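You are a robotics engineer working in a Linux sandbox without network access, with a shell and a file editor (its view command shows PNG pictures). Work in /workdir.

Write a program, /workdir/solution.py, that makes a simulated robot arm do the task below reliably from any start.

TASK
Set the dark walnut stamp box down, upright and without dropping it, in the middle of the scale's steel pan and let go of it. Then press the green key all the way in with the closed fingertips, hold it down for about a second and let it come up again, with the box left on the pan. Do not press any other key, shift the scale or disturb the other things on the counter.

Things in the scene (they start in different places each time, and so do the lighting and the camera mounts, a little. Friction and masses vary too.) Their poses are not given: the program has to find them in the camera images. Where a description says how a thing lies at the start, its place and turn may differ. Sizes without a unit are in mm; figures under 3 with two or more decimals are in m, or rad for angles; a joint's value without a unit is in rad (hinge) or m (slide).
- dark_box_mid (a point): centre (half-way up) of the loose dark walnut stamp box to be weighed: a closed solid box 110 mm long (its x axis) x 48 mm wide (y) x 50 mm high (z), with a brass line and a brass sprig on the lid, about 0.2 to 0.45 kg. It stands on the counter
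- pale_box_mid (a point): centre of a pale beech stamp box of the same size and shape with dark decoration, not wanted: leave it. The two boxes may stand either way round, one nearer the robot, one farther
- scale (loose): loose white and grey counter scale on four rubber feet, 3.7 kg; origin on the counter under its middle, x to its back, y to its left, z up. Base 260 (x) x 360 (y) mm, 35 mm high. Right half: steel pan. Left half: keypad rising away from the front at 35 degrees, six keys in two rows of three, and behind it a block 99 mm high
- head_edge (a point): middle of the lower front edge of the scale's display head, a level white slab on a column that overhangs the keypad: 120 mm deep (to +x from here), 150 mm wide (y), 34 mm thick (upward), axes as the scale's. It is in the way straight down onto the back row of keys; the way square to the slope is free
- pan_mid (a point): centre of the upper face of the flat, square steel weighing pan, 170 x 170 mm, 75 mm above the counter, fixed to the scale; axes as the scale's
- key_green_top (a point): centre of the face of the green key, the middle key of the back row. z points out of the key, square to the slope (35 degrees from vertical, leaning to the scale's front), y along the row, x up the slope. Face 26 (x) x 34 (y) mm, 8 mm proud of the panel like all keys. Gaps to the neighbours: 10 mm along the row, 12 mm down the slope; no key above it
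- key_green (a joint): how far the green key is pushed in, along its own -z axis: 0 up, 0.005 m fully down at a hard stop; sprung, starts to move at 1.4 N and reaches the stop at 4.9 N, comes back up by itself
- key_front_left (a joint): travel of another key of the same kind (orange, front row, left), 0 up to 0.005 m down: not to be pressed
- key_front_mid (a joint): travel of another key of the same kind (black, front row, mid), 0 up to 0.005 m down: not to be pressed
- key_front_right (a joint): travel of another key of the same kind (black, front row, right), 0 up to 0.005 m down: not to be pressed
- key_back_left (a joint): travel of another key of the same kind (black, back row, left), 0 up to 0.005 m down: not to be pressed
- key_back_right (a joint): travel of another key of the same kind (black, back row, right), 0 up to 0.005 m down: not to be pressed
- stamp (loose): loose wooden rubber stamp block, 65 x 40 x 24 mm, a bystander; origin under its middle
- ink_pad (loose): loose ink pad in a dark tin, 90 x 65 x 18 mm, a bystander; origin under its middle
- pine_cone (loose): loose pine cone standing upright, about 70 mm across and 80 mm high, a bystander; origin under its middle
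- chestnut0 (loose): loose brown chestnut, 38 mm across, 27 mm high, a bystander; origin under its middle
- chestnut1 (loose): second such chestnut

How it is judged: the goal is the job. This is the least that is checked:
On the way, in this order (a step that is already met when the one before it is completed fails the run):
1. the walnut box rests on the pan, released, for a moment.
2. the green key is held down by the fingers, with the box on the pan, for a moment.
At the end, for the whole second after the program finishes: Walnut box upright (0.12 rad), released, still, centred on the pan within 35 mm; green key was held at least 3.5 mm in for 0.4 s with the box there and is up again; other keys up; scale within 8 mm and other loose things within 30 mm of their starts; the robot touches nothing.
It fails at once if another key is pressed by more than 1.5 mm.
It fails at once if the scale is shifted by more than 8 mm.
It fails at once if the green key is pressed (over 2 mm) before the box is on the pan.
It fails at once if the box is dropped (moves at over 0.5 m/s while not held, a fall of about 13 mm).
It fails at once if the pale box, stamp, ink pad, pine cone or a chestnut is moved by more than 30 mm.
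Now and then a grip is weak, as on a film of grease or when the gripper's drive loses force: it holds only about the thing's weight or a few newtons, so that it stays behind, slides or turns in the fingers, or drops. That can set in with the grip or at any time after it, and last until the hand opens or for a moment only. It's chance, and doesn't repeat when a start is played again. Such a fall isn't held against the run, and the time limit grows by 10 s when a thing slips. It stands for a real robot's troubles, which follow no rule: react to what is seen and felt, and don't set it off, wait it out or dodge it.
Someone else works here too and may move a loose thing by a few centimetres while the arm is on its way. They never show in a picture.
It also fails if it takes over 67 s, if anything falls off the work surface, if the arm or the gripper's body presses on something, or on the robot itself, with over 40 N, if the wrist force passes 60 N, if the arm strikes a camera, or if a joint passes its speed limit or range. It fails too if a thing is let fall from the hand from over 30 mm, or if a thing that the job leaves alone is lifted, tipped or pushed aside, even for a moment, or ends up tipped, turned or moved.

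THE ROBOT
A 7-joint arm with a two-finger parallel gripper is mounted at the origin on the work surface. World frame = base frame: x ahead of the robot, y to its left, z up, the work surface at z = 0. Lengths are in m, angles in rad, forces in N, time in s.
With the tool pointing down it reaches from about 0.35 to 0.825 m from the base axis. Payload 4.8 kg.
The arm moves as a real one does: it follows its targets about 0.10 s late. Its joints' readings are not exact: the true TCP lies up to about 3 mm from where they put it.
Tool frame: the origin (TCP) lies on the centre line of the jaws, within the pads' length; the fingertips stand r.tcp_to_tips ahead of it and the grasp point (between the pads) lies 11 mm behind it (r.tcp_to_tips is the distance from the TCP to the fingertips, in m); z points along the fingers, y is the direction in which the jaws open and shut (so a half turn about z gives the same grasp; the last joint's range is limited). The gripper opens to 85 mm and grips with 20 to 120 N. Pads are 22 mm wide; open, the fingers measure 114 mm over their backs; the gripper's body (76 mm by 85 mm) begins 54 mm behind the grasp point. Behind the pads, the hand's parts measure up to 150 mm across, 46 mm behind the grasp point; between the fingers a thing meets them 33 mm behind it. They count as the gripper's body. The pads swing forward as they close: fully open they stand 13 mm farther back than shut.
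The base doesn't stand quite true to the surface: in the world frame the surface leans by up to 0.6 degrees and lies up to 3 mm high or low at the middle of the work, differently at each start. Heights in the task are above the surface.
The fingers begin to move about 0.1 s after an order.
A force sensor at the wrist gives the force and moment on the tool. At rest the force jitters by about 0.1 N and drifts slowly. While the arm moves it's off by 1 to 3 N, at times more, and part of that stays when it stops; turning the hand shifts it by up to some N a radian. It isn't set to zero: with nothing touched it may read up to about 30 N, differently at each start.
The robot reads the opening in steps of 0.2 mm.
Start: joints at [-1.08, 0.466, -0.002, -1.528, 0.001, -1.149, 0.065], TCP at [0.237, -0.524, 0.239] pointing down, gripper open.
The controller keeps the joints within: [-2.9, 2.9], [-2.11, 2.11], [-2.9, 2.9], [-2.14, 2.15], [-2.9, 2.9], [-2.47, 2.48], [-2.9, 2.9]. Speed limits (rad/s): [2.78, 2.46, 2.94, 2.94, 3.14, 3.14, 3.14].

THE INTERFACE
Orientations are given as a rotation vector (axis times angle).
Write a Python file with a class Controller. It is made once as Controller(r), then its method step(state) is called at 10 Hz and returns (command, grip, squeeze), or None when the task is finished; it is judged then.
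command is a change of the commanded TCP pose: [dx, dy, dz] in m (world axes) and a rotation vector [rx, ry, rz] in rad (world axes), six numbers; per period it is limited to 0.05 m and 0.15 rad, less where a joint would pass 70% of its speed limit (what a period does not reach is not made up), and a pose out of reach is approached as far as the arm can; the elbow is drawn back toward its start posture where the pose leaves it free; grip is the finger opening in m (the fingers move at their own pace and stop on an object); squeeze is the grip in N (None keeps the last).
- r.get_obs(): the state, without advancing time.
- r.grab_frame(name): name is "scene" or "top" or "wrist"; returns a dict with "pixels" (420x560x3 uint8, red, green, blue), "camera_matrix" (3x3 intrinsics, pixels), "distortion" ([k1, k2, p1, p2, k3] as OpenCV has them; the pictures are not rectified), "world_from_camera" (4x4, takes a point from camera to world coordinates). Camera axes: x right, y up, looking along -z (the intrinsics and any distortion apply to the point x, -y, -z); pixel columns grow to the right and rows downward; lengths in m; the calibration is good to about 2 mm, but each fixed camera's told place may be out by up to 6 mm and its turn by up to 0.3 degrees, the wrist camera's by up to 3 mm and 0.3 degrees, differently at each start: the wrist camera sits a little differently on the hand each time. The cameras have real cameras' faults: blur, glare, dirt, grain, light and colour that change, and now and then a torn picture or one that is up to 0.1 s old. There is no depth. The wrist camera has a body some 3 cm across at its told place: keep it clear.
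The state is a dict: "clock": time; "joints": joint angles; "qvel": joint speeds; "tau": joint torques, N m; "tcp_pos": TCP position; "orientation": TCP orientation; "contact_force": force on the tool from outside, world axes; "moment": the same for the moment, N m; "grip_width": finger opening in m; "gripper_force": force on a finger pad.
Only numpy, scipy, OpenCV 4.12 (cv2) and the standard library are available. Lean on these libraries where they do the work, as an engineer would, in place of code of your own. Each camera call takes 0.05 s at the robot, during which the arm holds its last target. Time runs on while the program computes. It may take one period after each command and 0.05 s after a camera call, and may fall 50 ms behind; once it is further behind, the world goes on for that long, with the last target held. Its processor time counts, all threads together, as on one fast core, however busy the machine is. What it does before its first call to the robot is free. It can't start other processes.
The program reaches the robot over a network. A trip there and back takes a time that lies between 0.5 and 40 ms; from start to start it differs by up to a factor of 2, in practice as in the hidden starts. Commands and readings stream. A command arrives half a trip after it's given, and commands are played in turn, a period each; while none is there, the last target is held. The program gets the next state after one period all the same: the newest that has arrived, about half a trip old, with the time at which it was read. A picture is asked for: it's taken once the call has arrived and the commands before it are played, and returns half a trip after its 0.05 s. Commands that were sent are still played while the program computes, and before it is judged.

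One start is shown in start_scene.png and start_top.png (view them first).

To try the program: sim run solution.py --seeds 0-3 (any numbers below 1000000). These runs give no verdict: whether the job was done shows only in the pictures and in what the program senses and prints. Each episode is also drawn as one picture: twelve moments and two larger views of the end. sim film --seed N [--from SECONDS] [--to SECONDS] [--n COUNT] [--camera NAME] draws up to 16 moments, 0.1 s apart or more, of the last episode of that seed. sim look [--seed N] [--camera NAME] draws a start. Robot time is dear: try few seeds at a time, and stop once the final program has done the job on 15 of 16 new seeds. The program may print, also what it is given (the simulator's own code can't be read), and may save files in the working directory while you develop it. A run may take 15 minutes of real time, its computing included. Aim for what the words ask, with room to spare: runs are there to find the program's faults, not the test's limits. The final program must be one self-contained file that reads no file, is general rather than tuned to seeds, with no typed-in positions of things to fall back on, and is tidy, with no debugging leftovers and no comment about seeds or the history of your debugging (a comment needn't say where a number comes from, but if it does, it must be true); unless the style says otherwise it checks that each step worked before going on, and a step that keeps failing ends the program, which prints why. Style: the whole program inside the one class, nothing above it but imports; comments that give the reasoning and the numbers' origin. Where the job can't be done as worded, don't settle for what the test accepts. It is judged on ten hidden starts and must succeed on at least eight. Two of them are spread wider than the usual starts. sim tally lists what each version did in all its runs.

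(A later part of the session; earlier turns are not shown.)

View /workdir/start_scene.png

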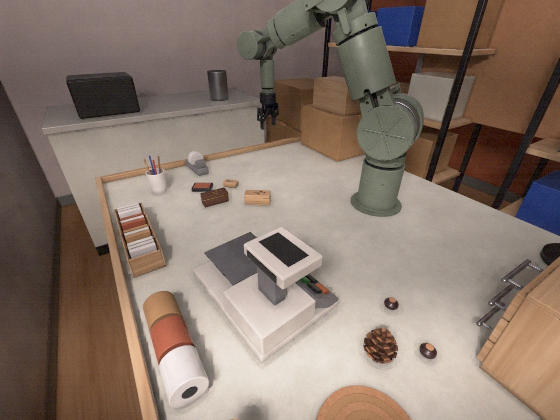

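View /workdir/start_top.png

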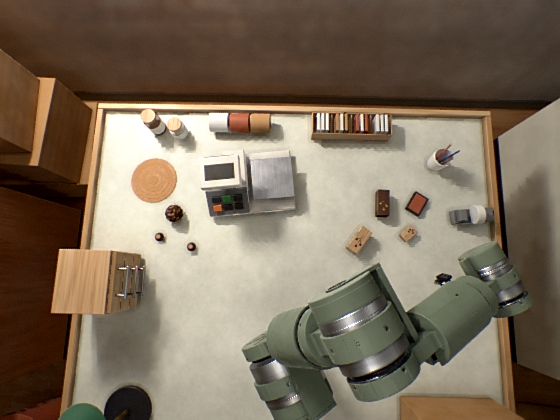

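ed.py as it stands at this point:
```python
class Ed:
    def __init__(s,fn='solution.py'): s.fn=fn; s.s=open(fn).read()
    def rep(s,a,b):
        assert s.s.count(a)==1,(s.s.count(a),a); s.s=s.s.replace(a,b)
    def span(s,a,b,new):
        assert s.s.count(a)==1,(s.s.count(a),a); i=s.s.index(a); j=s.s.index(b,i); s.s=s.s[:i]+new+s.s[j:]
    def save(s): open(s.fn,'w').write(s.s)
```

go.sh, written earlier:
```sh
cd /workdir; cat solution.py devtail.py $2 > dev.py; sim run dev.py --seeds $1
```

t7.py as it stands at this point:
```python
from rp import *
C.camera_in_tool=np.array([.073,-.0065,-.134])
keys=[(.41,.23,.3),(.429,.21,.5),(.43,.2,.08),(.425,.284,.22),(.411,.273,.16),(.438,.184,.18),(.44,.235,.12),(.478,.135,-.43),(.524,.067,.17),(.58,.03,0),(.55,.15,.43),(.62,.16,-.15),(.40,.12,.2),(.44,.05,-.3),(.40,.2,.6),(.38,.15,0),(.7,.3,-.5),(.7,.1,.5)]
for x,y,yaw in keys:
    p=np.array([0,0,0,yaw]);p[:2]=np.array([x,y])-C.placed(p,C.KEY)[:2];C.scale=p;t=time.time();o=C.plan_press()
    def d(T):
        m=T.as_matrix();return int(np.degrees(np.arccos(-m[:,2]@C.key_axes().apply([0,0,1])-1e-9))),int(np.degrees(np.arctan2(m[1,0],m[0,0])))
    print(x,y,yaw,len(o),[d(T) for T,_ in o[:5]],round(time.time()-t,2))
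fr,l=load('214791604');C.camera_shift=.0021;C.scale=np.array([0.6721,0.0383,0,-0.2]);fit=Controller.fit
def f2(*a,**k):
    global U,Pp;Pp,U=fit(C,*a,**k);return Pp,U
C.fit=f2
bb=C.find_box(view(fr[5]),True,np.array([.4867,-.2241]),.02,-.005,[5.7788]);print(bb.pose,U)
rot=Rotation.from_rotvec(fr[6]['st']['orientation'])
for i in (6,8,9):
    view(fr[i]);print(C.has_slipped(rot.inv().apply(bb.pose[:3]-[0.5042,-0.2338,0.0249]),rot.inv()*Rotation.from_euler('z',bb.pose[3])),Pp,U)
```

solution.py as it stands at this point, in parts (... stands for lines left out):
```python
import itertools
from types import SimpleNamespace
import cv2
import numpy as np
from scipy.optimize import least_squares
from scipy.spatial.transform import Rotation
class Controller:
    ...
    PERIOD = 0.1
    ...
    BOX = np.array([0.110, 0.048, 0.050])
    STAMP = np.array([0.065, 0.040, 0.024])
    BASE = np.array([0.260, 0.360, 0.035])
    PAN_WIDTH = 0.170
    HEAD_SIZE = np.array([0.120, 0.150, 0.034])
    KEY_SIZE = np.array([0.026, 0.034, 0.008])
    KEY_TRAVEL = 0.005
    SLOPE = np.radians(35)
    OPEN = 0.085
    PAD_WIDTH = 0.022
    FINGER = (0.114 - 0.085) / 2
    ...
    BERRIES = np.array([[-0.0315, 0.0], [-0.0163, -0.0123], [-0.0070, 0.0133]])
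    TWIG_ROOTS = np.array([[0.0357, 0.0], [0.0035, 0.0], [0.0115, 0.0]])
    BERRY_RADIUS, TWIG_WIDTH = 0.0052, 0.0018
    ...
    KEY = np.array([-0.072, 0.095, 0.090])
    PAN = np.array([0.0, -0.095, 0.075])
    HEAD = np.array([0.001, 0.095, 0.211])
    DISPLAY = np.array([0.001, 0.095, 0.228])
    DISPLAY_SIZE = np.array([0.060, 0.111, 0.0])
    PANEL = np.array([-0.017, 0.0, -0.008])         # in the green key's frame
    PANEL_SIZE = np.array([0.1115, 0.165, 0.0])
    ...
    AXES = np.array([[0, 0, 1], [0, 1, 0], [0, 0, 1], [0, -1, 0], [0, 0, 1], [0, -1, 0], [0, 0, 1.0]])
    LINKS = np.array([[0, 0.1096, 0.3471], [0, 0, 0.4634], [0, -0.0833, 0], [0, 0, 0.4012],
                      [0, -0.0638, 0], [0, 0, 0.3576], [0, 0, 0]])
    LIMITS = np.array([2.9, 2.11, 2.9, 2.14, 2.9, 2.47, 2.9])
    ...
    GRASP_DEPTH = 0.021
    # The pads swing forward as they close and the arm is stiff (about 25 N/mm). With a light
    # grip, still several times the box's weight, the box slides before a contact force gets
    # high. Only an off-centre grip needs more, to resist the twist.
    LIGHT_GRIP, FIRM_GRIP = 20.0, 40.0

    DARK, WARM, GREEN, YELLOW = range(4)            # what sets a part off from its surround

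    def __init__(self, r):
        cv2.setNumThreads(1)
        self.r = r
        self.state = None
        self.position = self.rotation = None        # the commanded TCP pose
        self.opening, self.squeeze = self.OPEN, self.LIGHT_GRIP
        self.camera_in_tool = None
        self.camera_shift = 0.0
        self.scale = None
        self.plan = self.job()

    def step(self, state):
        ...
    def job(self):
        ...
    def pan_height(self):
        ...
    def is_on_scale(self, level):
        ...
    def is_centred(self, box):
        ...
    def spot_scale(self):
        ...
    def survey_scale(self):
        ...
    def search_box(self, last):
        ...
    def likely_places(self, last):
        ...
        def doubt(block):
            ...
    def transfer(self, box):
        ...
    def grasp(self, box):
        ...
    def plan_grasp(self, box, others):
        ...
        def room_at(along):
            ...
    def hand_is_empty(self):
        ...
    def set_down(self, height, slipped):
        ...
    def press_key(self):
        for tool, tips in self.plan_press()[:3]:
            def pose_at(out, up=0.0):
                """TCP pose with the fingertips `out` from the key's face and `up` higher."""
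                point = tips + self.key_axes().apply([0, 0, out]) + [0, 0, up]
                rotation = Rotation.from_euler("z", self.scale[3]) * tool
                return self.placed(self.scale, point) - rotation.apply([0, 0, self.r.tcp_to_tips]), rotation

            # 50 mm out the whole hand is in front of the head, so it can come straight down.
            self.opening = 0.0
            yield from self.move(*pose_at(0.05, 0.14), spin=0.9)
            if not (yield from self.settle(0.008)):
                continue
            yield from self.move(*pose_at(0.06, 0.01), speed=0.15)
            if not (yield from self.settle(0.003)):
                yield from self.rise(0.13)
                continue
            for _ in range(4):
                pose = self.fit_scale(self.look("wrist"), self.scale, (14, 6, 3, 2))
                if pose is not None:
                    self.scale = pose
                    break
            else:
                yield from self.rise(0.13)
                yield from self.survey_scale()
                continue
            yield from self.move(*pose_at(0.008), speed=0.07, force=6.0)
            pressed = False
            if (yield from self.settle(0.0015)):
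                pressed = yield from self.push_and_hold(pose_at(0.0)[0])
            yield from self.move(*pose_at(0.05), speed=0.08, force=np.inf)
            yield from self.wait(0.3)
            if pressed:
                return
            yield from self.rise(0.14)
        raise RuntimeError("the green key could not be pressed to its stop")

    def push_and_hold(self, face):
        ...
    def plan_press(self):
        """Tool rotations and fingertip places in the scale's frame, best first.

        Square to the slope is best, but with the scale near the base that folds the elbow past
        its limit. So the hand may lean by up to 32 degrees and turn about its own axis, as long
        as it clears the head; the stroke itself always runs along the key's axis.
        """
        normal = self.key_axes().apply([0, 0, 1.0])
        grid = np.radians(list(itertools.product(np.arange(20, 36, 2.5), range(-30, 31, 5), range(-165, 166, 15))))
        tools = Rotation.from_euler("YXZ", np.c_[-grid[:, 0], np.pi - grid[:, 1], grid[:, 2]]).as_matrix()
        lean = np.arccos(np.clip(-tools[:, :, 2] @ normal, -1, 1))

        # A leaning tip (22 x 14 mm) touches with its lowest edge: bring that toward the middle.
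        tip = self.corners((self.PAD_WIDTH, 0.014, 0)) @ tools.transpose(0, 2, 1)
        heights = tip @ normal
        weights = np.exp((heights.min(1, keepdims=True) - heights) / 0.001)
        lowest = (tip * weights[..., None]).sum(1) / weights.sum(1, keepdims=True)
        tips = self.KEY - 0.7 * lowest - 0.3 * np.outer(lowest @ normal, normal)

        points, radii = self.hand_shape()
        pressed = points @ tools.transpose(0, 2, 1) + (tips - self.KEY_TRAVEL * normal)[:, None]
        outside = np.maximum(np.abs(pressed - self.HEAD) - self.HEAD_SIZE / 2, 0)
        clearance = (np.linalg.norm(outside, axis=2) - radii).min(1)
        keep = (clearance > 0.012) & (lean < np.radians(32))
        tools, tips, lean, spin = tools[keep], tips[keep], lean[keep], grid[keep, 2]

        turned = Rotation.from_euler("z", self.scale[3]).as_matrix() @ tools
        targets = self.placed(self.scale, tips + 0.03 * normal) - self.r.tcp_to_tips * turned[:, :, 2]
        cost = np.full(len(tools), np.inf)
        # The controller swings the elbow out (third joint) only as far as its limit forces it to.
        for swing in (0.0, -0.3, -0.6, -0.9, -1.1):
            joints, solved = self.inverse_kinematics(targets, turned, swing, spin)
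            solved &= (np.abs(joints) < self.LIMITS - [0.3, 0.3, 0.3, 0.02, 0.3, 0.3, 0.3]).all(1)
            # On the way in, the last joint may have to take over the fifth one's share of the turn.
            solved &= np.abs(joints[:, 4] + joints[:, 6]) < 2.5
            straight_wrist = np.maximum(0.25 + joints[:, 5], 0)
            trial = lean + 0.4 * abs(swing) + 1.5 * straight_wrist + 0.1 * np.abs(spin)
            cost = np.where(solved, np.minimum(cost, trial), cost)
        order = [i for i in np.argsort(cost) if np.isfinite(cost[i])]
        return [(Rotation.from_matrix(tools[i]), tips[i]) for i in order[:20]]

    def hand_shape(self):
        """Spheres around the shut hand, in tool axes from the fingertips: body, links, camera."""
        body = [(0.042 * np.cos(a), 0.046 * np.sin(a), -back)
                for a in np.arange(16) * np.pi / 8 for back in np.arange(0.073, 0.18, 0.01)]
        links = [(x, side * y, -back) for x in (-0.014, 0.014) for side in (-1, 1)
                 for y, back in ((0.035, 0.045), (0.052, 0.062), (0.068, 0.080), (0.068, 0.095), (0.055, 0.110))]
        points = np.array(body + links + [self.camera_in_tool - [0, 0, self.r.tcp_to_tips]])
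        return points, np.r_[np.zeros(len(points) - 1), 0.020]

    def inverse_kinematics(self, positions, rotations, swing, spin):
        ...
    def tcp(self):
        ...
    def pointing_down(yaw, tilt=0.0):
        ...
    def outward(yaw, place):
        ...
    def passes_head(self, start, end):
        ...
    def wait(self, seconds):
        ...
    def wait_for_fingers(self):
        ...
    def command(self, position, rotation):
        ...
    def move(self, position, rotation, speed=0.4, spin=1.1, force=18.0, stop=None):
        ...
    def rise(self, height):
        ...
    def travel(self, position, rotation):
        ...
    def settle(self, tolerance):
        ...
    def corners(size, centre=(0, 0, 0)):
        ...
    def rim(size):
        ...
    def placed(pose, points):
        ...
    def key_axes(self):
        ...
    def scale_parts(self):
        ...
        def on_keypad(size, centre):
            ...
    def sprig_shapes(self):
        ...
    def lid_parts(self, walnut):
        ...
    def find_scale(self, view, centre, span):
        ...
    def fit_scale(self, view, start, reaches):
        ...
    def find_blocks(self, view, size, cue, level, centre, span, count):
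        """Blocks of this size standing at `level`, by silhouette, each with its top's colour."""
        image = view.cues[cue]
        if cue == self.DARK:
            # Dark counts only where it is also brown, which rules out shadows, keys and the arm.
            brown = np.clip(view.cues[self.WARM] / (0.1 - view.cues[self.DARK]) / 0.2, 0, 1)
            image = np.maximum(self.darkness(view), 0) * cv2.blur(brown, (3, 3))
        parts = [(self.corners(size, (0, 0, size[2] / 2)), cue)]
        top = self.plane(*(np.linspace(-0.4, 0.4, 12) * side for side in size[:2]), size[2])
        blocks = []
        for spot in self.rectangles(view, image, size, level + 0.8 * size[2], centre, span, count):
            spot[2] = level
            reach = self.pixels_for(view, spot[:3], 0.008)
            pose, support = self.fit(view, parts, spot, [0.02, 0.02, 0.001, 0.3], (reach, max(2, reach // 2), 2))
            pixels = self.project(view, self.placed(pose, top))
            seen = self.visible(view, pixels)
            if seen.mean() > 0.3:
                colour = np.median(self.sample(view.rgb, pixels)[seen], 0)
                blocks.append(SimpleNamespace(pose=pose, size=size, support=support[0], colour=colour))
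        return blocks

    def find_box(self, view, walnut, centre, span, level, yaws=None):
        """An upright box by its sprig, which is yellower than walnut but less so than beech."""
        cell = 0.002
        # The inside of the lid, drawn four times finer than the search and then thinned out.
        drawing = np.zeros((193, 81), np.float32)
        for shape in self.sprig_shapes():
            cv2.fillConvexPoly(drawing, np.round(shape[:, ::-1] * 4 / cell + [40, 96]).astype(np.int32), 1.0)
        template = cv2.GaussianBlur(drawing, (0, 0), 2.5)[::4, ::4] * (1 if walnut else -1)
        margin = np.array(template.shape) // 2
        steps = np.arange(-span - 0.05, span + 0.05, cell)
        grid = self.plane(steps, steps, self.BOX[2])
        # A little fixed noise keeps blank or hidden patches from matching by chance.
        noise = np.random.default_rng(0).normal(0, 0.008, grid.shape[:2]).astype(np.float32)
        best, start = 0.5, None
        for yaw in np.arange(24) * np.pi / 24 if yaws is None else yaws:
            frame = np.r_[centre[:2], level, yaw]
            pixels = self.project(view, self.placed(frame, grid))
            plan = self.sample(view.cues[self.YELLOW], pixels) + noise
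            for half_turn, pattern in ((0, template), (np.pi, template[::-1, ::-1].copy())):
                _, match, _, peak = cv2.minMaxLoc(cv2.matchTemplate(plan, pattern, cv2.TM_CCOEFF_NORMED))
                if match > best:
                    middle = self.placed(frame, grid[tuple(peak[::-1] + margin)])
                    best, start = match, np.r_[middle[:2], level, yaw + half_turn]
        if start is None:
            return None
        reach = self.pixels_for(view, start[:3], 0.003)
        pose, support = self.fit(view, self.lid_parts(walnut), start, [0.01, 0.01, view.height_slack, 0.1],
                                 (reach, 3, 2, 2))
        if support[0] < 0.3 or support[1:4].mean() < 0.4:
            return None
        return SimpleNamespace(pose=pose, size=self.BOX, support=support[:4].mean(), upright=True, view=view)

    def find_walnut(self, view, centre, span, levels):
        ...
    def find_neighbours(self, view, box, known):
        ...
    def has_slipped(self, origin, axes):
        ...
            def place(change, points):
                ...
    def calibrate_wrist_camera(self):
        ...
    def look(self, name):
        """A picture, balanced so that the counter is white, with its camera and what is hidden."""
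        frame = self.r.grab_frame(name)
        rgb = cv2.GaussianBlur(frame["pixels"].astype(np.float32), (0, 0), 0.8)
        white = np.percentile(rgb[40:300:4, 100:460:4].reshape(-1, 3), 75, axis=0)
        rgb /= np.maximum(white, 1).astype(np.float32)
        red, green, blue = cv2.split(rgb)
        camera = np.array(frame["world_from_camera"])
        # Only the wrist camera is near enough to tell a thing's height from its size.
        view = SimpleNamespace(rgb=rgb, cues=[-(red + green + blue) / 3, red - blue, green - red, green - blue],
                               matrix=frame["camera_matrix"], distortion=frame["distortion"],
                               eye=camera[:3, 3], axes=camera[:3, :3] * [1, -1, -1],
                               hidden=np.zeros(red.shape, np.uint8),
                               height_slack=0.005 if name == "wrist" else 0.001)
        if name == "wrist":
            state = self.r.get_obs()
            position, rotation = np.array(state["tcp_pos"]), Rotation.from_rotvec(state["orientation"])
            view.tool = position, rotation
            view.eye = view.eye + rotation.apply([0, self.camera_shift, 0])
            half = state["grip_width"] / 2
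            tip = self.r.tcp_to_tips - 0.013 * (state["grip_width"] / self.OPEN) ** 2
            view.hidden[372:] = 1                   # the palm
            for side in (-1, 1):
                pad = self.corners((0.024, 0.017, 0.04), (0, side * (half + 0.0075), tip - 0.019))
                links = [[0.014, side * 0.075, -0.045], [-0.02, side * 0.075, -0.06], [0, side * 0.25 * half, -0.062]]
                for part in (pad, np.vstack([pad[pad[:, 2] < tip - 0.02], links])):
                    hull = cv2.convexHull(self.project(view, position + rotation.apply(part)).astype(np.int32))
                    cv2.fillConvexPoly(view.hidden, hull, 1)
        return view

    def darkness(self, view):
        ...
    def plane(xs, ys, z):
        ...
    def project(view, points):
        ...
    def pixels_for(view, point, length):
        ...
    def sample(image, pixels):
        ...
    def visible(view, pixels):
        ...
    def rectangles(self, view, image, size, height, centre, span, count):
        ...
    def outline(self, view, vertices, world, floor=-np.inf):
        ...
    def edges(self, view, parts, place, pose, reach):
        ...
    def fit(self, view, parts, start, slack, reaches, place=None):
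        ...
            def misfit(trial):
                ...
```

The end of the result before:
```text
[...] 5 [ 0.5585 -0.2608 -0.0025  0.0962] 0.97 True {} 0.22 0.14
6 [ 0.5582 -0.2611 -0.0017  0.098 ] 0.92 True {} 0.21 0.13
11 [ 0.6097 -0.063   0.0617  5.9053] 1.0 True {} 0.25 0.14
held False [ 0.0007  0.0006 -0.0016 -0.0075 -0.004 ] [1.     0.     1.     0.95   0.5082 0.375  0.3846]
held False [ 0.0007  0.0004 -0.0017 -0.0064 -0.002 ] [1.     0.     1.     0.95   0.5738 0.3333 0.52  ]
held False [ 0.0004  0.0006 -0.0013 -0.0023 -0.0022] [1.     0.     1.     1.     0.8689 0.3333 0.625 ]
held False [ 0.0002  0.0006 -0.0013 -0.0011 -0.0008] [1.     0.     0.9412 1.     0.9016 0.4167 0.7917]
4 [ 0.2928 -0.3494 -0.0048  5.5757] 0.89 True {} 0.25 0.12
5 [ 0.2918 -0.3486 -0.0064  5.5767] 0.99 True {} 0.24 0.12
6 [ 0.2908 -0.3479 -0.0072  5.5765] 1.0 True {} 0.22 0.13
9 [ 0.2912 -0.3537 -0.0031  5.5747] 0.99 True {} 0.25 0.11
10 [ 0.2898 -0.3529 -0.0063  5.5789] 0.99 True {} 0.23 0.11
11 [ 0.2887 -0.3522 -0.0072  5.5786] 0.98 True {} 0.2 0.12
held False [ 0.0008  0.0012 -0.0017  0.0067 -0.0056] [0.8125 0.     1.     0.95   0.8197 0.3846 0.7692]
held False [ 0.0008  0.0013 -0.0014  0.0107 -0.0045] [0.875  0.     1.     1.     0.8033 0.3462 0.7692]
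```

```bash
cd /workdir; python3 - <<'E'
from ed import Ed
e=Ed()
e.rep("trial = lean + 0.4 * abs(swing) +","trial = lean + 0.3 * abs(swing) + 0.5 * swing ** 2 +")
e.span("        order = [i for i in np.argsort","    def hand_shape",'''        # The runners-up are kept well apart, so that they do not fail for the same reason.
        choices = []
        while np.isfinite(cost).any() and len(choices) < 3:
            best = cost.argmin()
            choices.append((Rotation.from_matrix(tools[best]), tips[best]))
            cost[Rotation.from_matrix(tools @ tools[best].T).magnitude() < 0.45] = np.inf
        return choices

''')
e.rep("self.plan_press()[:3]","self.plan_press()")
e.rep("[0.02, 0.02, 0.001, 0.3], (reach","[0.02, 0.02, self.FIXED, 0.3], (reach")
e.rep('''        pose, support = self.fit(view, self.lid_parts(walnut), start, [0.01, 0.01, view.height_slack, 0.1],
                                 (reach, 3, 2, 2))''','''        # The pale box is often half hidden, so it takes the level that the walnut one gave.
        slack = [0.01, 0.01, view.height_slack if walnut else self.FIXED, 0.1]
        pose, support = self.fit(view, self.lid_parts(walnut), start, slack, (reach, 3, 2, 2))''')
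e.rep('if name == "wrist" else 0.001)','if name == "wrist" else self.FIXED)')
e.rep("\n\n    def __init__","\n    FIXED = 1e-6                                    # the slack of a value that a fit may not change\n\n    def __init__")
e.save()
E
sed -i 's/np.array(\[0,0,0,yaw\])/np.array([0.,0,0,yaw])/' t7.py; OMP_NUM_THREADS=1 python3 t7.py | head -18; sh go.sh 6,18,30,36,22,39 | tee o.txt
```

```text
0.41 0.23 0.3 3 [(7, 32), (28, 164), (25, -36)] 0.18
0.429 0.21 0.5 3 [(25, 35), (30, -37), (21, -147)] 0.18
0.43 0.2 0.08 3 [(28, 164), (30, -37), (30, 26)] 0.17
0.425 0.284 0.22 3 [(12, 34), (30, -37), (30, 26)] 0.17
0.411 0.273 0.16 3 [(30, -37), (30, 26), (21, 147)] 0.18
0.438 0.184 0.18 3 [(10, 0), (7, 32), (27, 164)] 0.17
0.44 0.235 0.12 3 [(30, -35), (30, 26), (28, 164)] 0.17
0.478 0.135 -0.43 3 [(20, -18), (20, 42), (17, 146)] 0.17
0.524 0.067 0.17 3 [(11, 34), (2, -34), (20, 0)] 0.17
0.58 0.03 0 3 [(10, 17), (5, -17), (5, -48)] 0.16
0.55 0.15 0.43 3 [(5, 17), (5, -33), (0, 50)] 0.16
0.62 0.16 -0.15 3 [(5, 0), (10, 32), (10, -35)] 0.16
0.4 0.12 0.2 3 [(30, -54), (30, 125), (30, 163)] 0.16
0.44 0.05 -0.3 3 [(30, -35), (30, 26), (31, 164)] 0.16
0.4 0.2 0.6 3 [(30, 35), (30, -37), (23, -147)] 0.16
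0.38 0.15 0 3 [(30, -37), (30, 26), (21, 147)] 0.17
0.7 0.3 -0.5 3 [(0, 0), (0, 35), (0, -35)] 0.16
0.7 0.1 0.5 3 [(0, 0), (0, 35), (0, -35)] 0.16
seed 6: ran (40.58 s, 1.09 s of it while the program computed)
  peaks (forces smoothed over 0.04 s; joint_speed as a share of its limit): {'wrist_N': 26.02, 'joint_speed': 0.74}
  printed:
    /workdir/data/r_214932143.pkl
    0.0 scale [0.5068 0.1647 0.     0.3263] [0.75 0.75 0.5  1.  ]
    5.4 settle 0.006 True 1.8
    5.4 scale [0.5077 0.1652 0.0047 0.3105] [0.73 0.46 0.52 0.8 ]
    8.8 walnut [ 0.4073 -0.3462  0.0006 -0.0338] [1.   1.   1.   0.8  0.2  0.   0.08]
    10.8 walnut [ 0.4064 -0.3465  0.0015 -0.0334] [0.99 1.   1.   1.   0.69 0.3  0.45]
    14.1 grasp True [ 0.4064 -0.3465  0.0305] open 0.0680 room 0.2834 shift -0.0009
    14.8 held False [-0.0004  0.0008 -0.0003 -0.0104 -0.002 ] [1.   0.   0.94 1.   0.92 0.42 0.75] 0.0476 21.6
    16.4 held False [-0.0004  0.0009 -0.0004 -0.0057 -0.0004] [1.   0.   1.   1.   0.93 0.46 0.62] 0.0476 21.6
    20.1 held False [-0.0003  0.0011 -0.0002 -0.0092 -0.0004] [0.94 0.   1.   1.   0.93 0.75 0.79] 0.0476 21.6
    22.9 release: dz -0.0002 dF 16.8
    26.6 scale [0.5078 0.1653 0.0045 0.3099] [0.73 0.46 0.5  0.8 ]
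    26.6 walnut [0.5412 0.0729 0.0656 0.3166] [1.   1.   1.   1.   0.04 0.   0.  ]
    26.6 press plan 3 [[0.77, 0.5, 0.4], [0.5, -0.09, -0.86]] 0.16
    29.8 settle 0.008 True 1.7
    31.7 scale [0.5089 0.1666 0.0024 0.3194] [0.48 0.69 0.78 1.  ]
    37.6 pushed True [[0.0018, 0.0012, -0.0067], [-1.4865, 0.272, 16.0063]] [ 1.32  0.66 -0.69 -2.13  1.16 -0.09 -1.13]
    Done: the box is on the pan and the green key was pressed and let up.
seed 18: ran (38.75 s, 1.14 s of it while the program computed)
  peaks (forces smoothed over 0.04 s; joint_speed as a share of its limit): {'wrist_N': 20.81, 'joint_speed': 0.73}; upsets: ['dark_box was moved 35 mm at 7.5 s']
  printed:
    /workdir/data/r_214932077.pkl
    0.0 scale [ 0.4806  0.0476 -0.     -0.3914] [0.75 0.75 0.43 1.  ]
    5.5 settle 0.006 True 2.0
    5.5 scale [ 0.4805  0.0464  0.0003 -0.3942] [1.   0.96 0.3  0.9 ]
    8.2 walnut [ 0.3905 -0.2357 -0.0055  6.1161] [0.84 1.   0.9  1.   0.28 0.42 0.17]
    10.3 walnut [ 0.3872 -0.2354 -0.0023  6.1139] [0.99 0.8  0.7  0.9  0.31 0.25 0.45]
    13.6 grasp True [ 0.3872 -0.2354  0.0267] open 0.0680 room 0.0769 shift -0.0000
    14.3 held False [-0.0001  0.0003 -0.0011 -0.0163  0.0106] [0.88 0.   0.35 0.8  0.46 0.25 0.5 ] 0.0476 22.2
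    15.9 held False [ 0.0012  0.0009 -0.0034 -0.0039 -0.0007] [1.   0.   0.28 0.7  0.39 0.25 0.38] 0.0476 22.2
    17.8 held False [ 0.0013  0.0005 -0.0033 -0.0004 -0.0039] [0.94 0.   0.44 1.   0.72 0.33 0.5 ] 0.0476 22.3
    20.8 release: dz -0.0001 dF 23.1
    24.6 scale [ 0.4805  0.0464  0.0011 -0.3912] [1.   0.96 0.33 0.83]
    24.6 walnut [ 0.445  -0.0427  0.0699  5.8934] [1.  1.  0.5 0.6 0.  0.  0. ]
    24.6 press plan 3 [[0.83, 0.45, 0.32], [0.52, -0.42, -0.74]] 0.19
    28.9 scale [ 0.4828  0.0472  0.0003 -0.3833] [0.47 0.71 0.84 0.78]
    35.7 pushed True [[0.0, 0.0001, -0.0095], [0.1284, 1.5347, 10.8632]] [ 1.18  0.84 -0.38 -1.93 -0.58 -0.79  1.36]
    Done: the box is on the pan and the green key was pressed and let up.
seed 30: ran (41.12 s, 1.14 s of it while the program computed)
  peaks (forces smoothed over 0.04 s; joint_speed as a share of its limit): {'wrist_N': 25.71, 'joint_speed': 0.72}
  printed:
    /workdir/data/r_214932119.pkl
    0.0 scale [ 0.5004  0.1929 -0.      0.1339] [0.75 0.75 1.   1.  ]
    6.8 settle 0.006 True 3.0
    6.8 scale [ 0.5063  0.1983 -0.0079  0.1193] [0.92 0.83 0.71 1.  ]
    10.2 walnut [ 0.464  -0.2391 -0.0041  5.9055] [1.   1.   1.   1.   0.12 0.17 0.5 ]
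    12.2 walnut [ 0.4622 -0.2392 -0.0043  5.9048] [1.   1.   1.   1.   0.81 0.39 0.9 ]
    15.5 grasp True [ 0.4622 -0.2392  0.0247] open 0.0680 room 0.2369 shift 0.0001
    16.2 held False [-0.0007 -0.0001 -0.0009  0.0046 -0.0006] [1.   0.   1.   1.   0.85 0.46 0.96] 0.0476 21.4
    17.8 held False [-0.0007 -0.0001 -0.0008  0.004  -0.002 ] [1.   0.   1.   1.   0.85 0.38 0.96] 0.0476 21.4
    20.8 held False [-0.0001 -0.0008 -0.0011  0.0095 -0.0036] [1.   0.   1.   0.94 0.92 0.83 0.92] 0.0476 21.4
    24.1 release: dz -0.0012 dF 19.8
    27.9 scale [ 0.5067  0.1984 -0.0084  0.1191] [1.   0.96 0.71 0.86]
    27.9 walnut [0.5236 0.1022 0.0581 0.1191] [1.   1.   1.   1.   0.04 0.25 0.25]
    27.9 press plan 3 [[0.57, -0.43, 0.7], [0.5, -0.5, -0.71]] 0.17
    32.6 scale [ 0.5078  0.1957 -0.0103  0.1241] [0.88 0.   0.35 1.  ]
    38.2 pushed True [[0.0001, 0.0002, -0.0029], [1.3263, 2.6751, 11.0465]] [ 1.47  0.88 -0.45 -1.96 -0.7  -0.68  2.32]
    Done: the box is on the pan and the green key was pressed and let up.
seed 36: ran (58.99 s, 1.82 s of it while the program computed)
  peaks (forces smoothed over 0.04 s; joint_speed as a share of its limit): {'wrist_N': 10.9, 'joint_speed': 0.72}
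  printed:
    /workdir/data/r_214932126.pkl
    0.0 scale [ 0.5188  0.0967 -0.      0.2572] [0.75 0.75 0.75 1.  ]
    4.9 settle 0.006 True 1.6
    4.9 scale [ 0.5244  0.1011 -0.0016  0.2431] [1.   0.96 0.7  1.  ]
    8.6 walnut [ 0.5628 -0.4125 -0.0016  0.0214] [1.   0.4  0.9  0.5  0.   0.   0.08]
    10.7 walnut [ 0.5611 -0.4128 -0.0019  0.0224] [1.   0.9  0.8  0.6  0.27 0.   0.4 ]
    14.0 grasp True [ 0.5611 -0.4128  0.0271] open 0.0680 room 0.2938 shift -0.0011
    14.7 held True [-0.0016  0.0002  0.0107 -0.0209  0.0006] [1.   0.88 0.79 0.79 0.27 0.   0.45] 0.0476 21.2
    The box has shifted in the fingers.
    20.2 release: dz -0.0118 dF 4.1
    23.3 walnut [ 0.5618 -0.4123 -0.0017  0.0227] [1.   0.5  1.   0.6  0.   0.   0.08]
    25.4 walnut [ 0.5602 -0.4126 -0.002   0.0232] [1.   0.9  0.5  0.4  0.21 0.   0.35]
    28.8 grasp True [ 0.5602 -0.4126  0.027 ] open 0.0680 room 0.2936 shift -0.0011
    29.5 held False [-0.0003 -0.0002 -0.0022  0.005  -0.0058] [1.   0.   0.82 0.8  0.44 0.08 0.42] 0.0476 22.3
    31.0 held False [ 0.      0.0002 -0.0024  0.0106 -0.0055] [1.   0.   0.82 0.75 0.43 0.17 0.42] 0.0476 22.4
    34.4 held False [ 0.0001  0.0003 -0.003   0.0056 -0.0012] [1.   0.   1.   0.95 0.61 0.33 0.5 ] 0.0476 22.4
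    38.1 release: dz -0.0031 dF 4.2
    41.9 scale [ 0.5248  0.1011 -0.0023  0.2451] [1.   1.   0.66 1.  ]
    41.9 walnut [0.555  0.0071 0.0616 0.2507] [1.   1.   0.9  0.9  0.   0.12 0.12]
    41.9 press plan 3 [[-0.65, -0.43, -0.62], [0.4, 0.5, -0.77]] 0.17
    49.9 scale [ 0.5229  0.096  -0.0032  0.2476] [0.47 0.58 0.81 0.  ]
    56.0 pushed True [[-0.0001, -0.0, -0.0054], [0.0097, -1.2517, 10.89]] [ 0.23  0.64 -0.46 -2.1   1.45 -0.93  0.9 ]
    Done: the box is on the pan and the green key was pressed and let up.
seed 22: ran (38.43 s, 1.13 s of it while the program computed)
  peaks (forces smoothed over 0.04 s; joint_speed as a share of its limit): {'wrist_N': 20.95, 'joint_speed': 0.37}
  printed:
    /workdir/data/r_214962774.pkl
    0.0 scale [ 0.6487  0.1127 -0.      0.4416] [0.75 0.75 0.81 1.  ]
    3.8 scale [ 0.6527  0.1152 -0.0056  0.4411] [0.73 0.71 0.5  1.  ]
    6.8 walnut [ 0.4572 -0.387  -0.0043  0.4384] [1.   1.   1.   1.   0.28 0.17 0.08]
    8.8 walnut [ 0.4557 -0.3875 -0.004   0.4398] [1.   1.   1.   1.   0.55 0.28 0.35]
    12.2 grasp True [ 0.4557 -0.3875  0.025 ] open 0.0680 room 0.9615 shift -0.0001
    12.9 held False [ 0.0002  0.0009 -0.0027 -0.0067 -0.0015] [1.   0.   1.   1.   0.9  0.42 0.79] 0.0476 23.0
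    14.4 held False [ 0.0002  0.0009 -0.0028 -0.0087 -0.0018] [1.   0.   1.   1.   0.82 0.38 0.75] 0.0476 23.0
    18.3 held False [ 0.0003  0.0008 -0.0028 -0.0091 -0.0003] [0.81 0.   1.   1.   0.95 0.83 0.83] 0.0476 23.0
    22.6 release: dz -0.0039 dF 11.7
    26.2 scale [ 0.6528  0.1151 -0.0059  0.4399] [0.73 0.62 0.58 1.  ]
    26.2 walnut [0.7023 0.0276 0.0608 0.4406] [0.95 1.   1.   1.   0.07 0.12 0.25]
    26.2 press plan 3 [[0.8, 0.26, 0.54], [0.54, 0.09, -0.84]] 0.17
    30.1 scale [ 0.6525  0.1135 -0.0069  0.4398] [0.65 0.7  0.76 0.38]
    35.5 pushed True [[0.0001, -0.0007, -0.003], [-0.4784, 12.6737, 16.5358]] [ 0.03  0.47  0.12 -2.1   1.29 -0.21 -1.83]
    Done: the box is on the pan and the green key was pressed and let up.
seed 39: ran (36.45 s, 1.13 s of it while the program computed)
  peaks (forces smoothed over 0.04 s; joint_speed as a share of its limit): {'wrist_N': 11.65, 'joint_speed': 0.46}
  printed:
    /workdir/data/r_214964034.pkl
    0.0 scale [ 0.6567  0.0328  0.     -0.0722] [0.75 0.75 0.55 1.  ]
    3.8 scale [ 0.6601  0.0337 -0.0003 -0.0721] [0.77 0.79 0.46 1.  ]
    6.8 walnut [ 0.438  -0.3887 -0.0066  6.0448] [1.   0.6  0.6  0.5  0.02 0.08 0.  ]
    8.9 walnut [ 0.4376 -0.3889 -0.0055  6.046 ] [1.   0.7  0.6  0.5  0.03 0.21 0.  ]
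    12.2 grasp True [ 0.4376 -0.3889  0.0235] open 0.0680 room 0.0510 shift -0.0014
    12.9 held False [ 0.0002  0.0009 -0.002   0.0128 -0.0108] [1.   0.   0.88 0.83 0.44 0.33 0.33] 0.0476 22.3
    14.5 held False [ 0.0002  0.0007 -0.002   0.01   -0.0113] [1.   0.   0.94 0.89 0.44 0.25 0.38] 0.0476 22.3
    17.8 held False [-0.0002  0.0008 -0.0017  0.0002 -0.0024] [1.   0.   1.   1.   0.49 0.33 0.46] 0.0476 22.3
    20.4 release: dz 0.0024 dF 15.2
    24.1 scale [ 0.6602  0.0336 -0.0003 -0.0727] [0.77 0.79 0.75 1.  ]
    24.1 walnut [ 0.6593 -0.0662  0.0628  6.2058] [1.   1.   1.   1.   0.04 0.   0.  ]
    24.1 press plan 3 [[0.82, 0.0, 0.57], [0.55, 0.26, -0.79]] 0.16
    27.6 scale [ 0.6602  0.0325  0.001  -0.072 ] [0.68 0.95 0.87 0.  ]
    33.4 pushed True [[0.0003, -0.0, -0.0054], [1.2564, -0.7158, 11.2596]] [ 0.36  0.63 -0.39 -1.97  1.81 -0.39 -1.59]
    Done: the box is on the pan and the green key was pressed and let up.
seed 6 drawn, picture: /workdir/pics/film_22_6.png
seed 18 drawn, picture: /workdir/pics/film_22_18.png
seed 22 drawn, picture: /workdir/pics/film_22_22.png
seed 30 drawn, picture: /workdir/pics/film_22_30.png
seed 36 drawn, picture: /workdir/pics/film_22_36.png
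seed 39 drawn, picture: /workdir/pics/film_22_39.png
6 run
```

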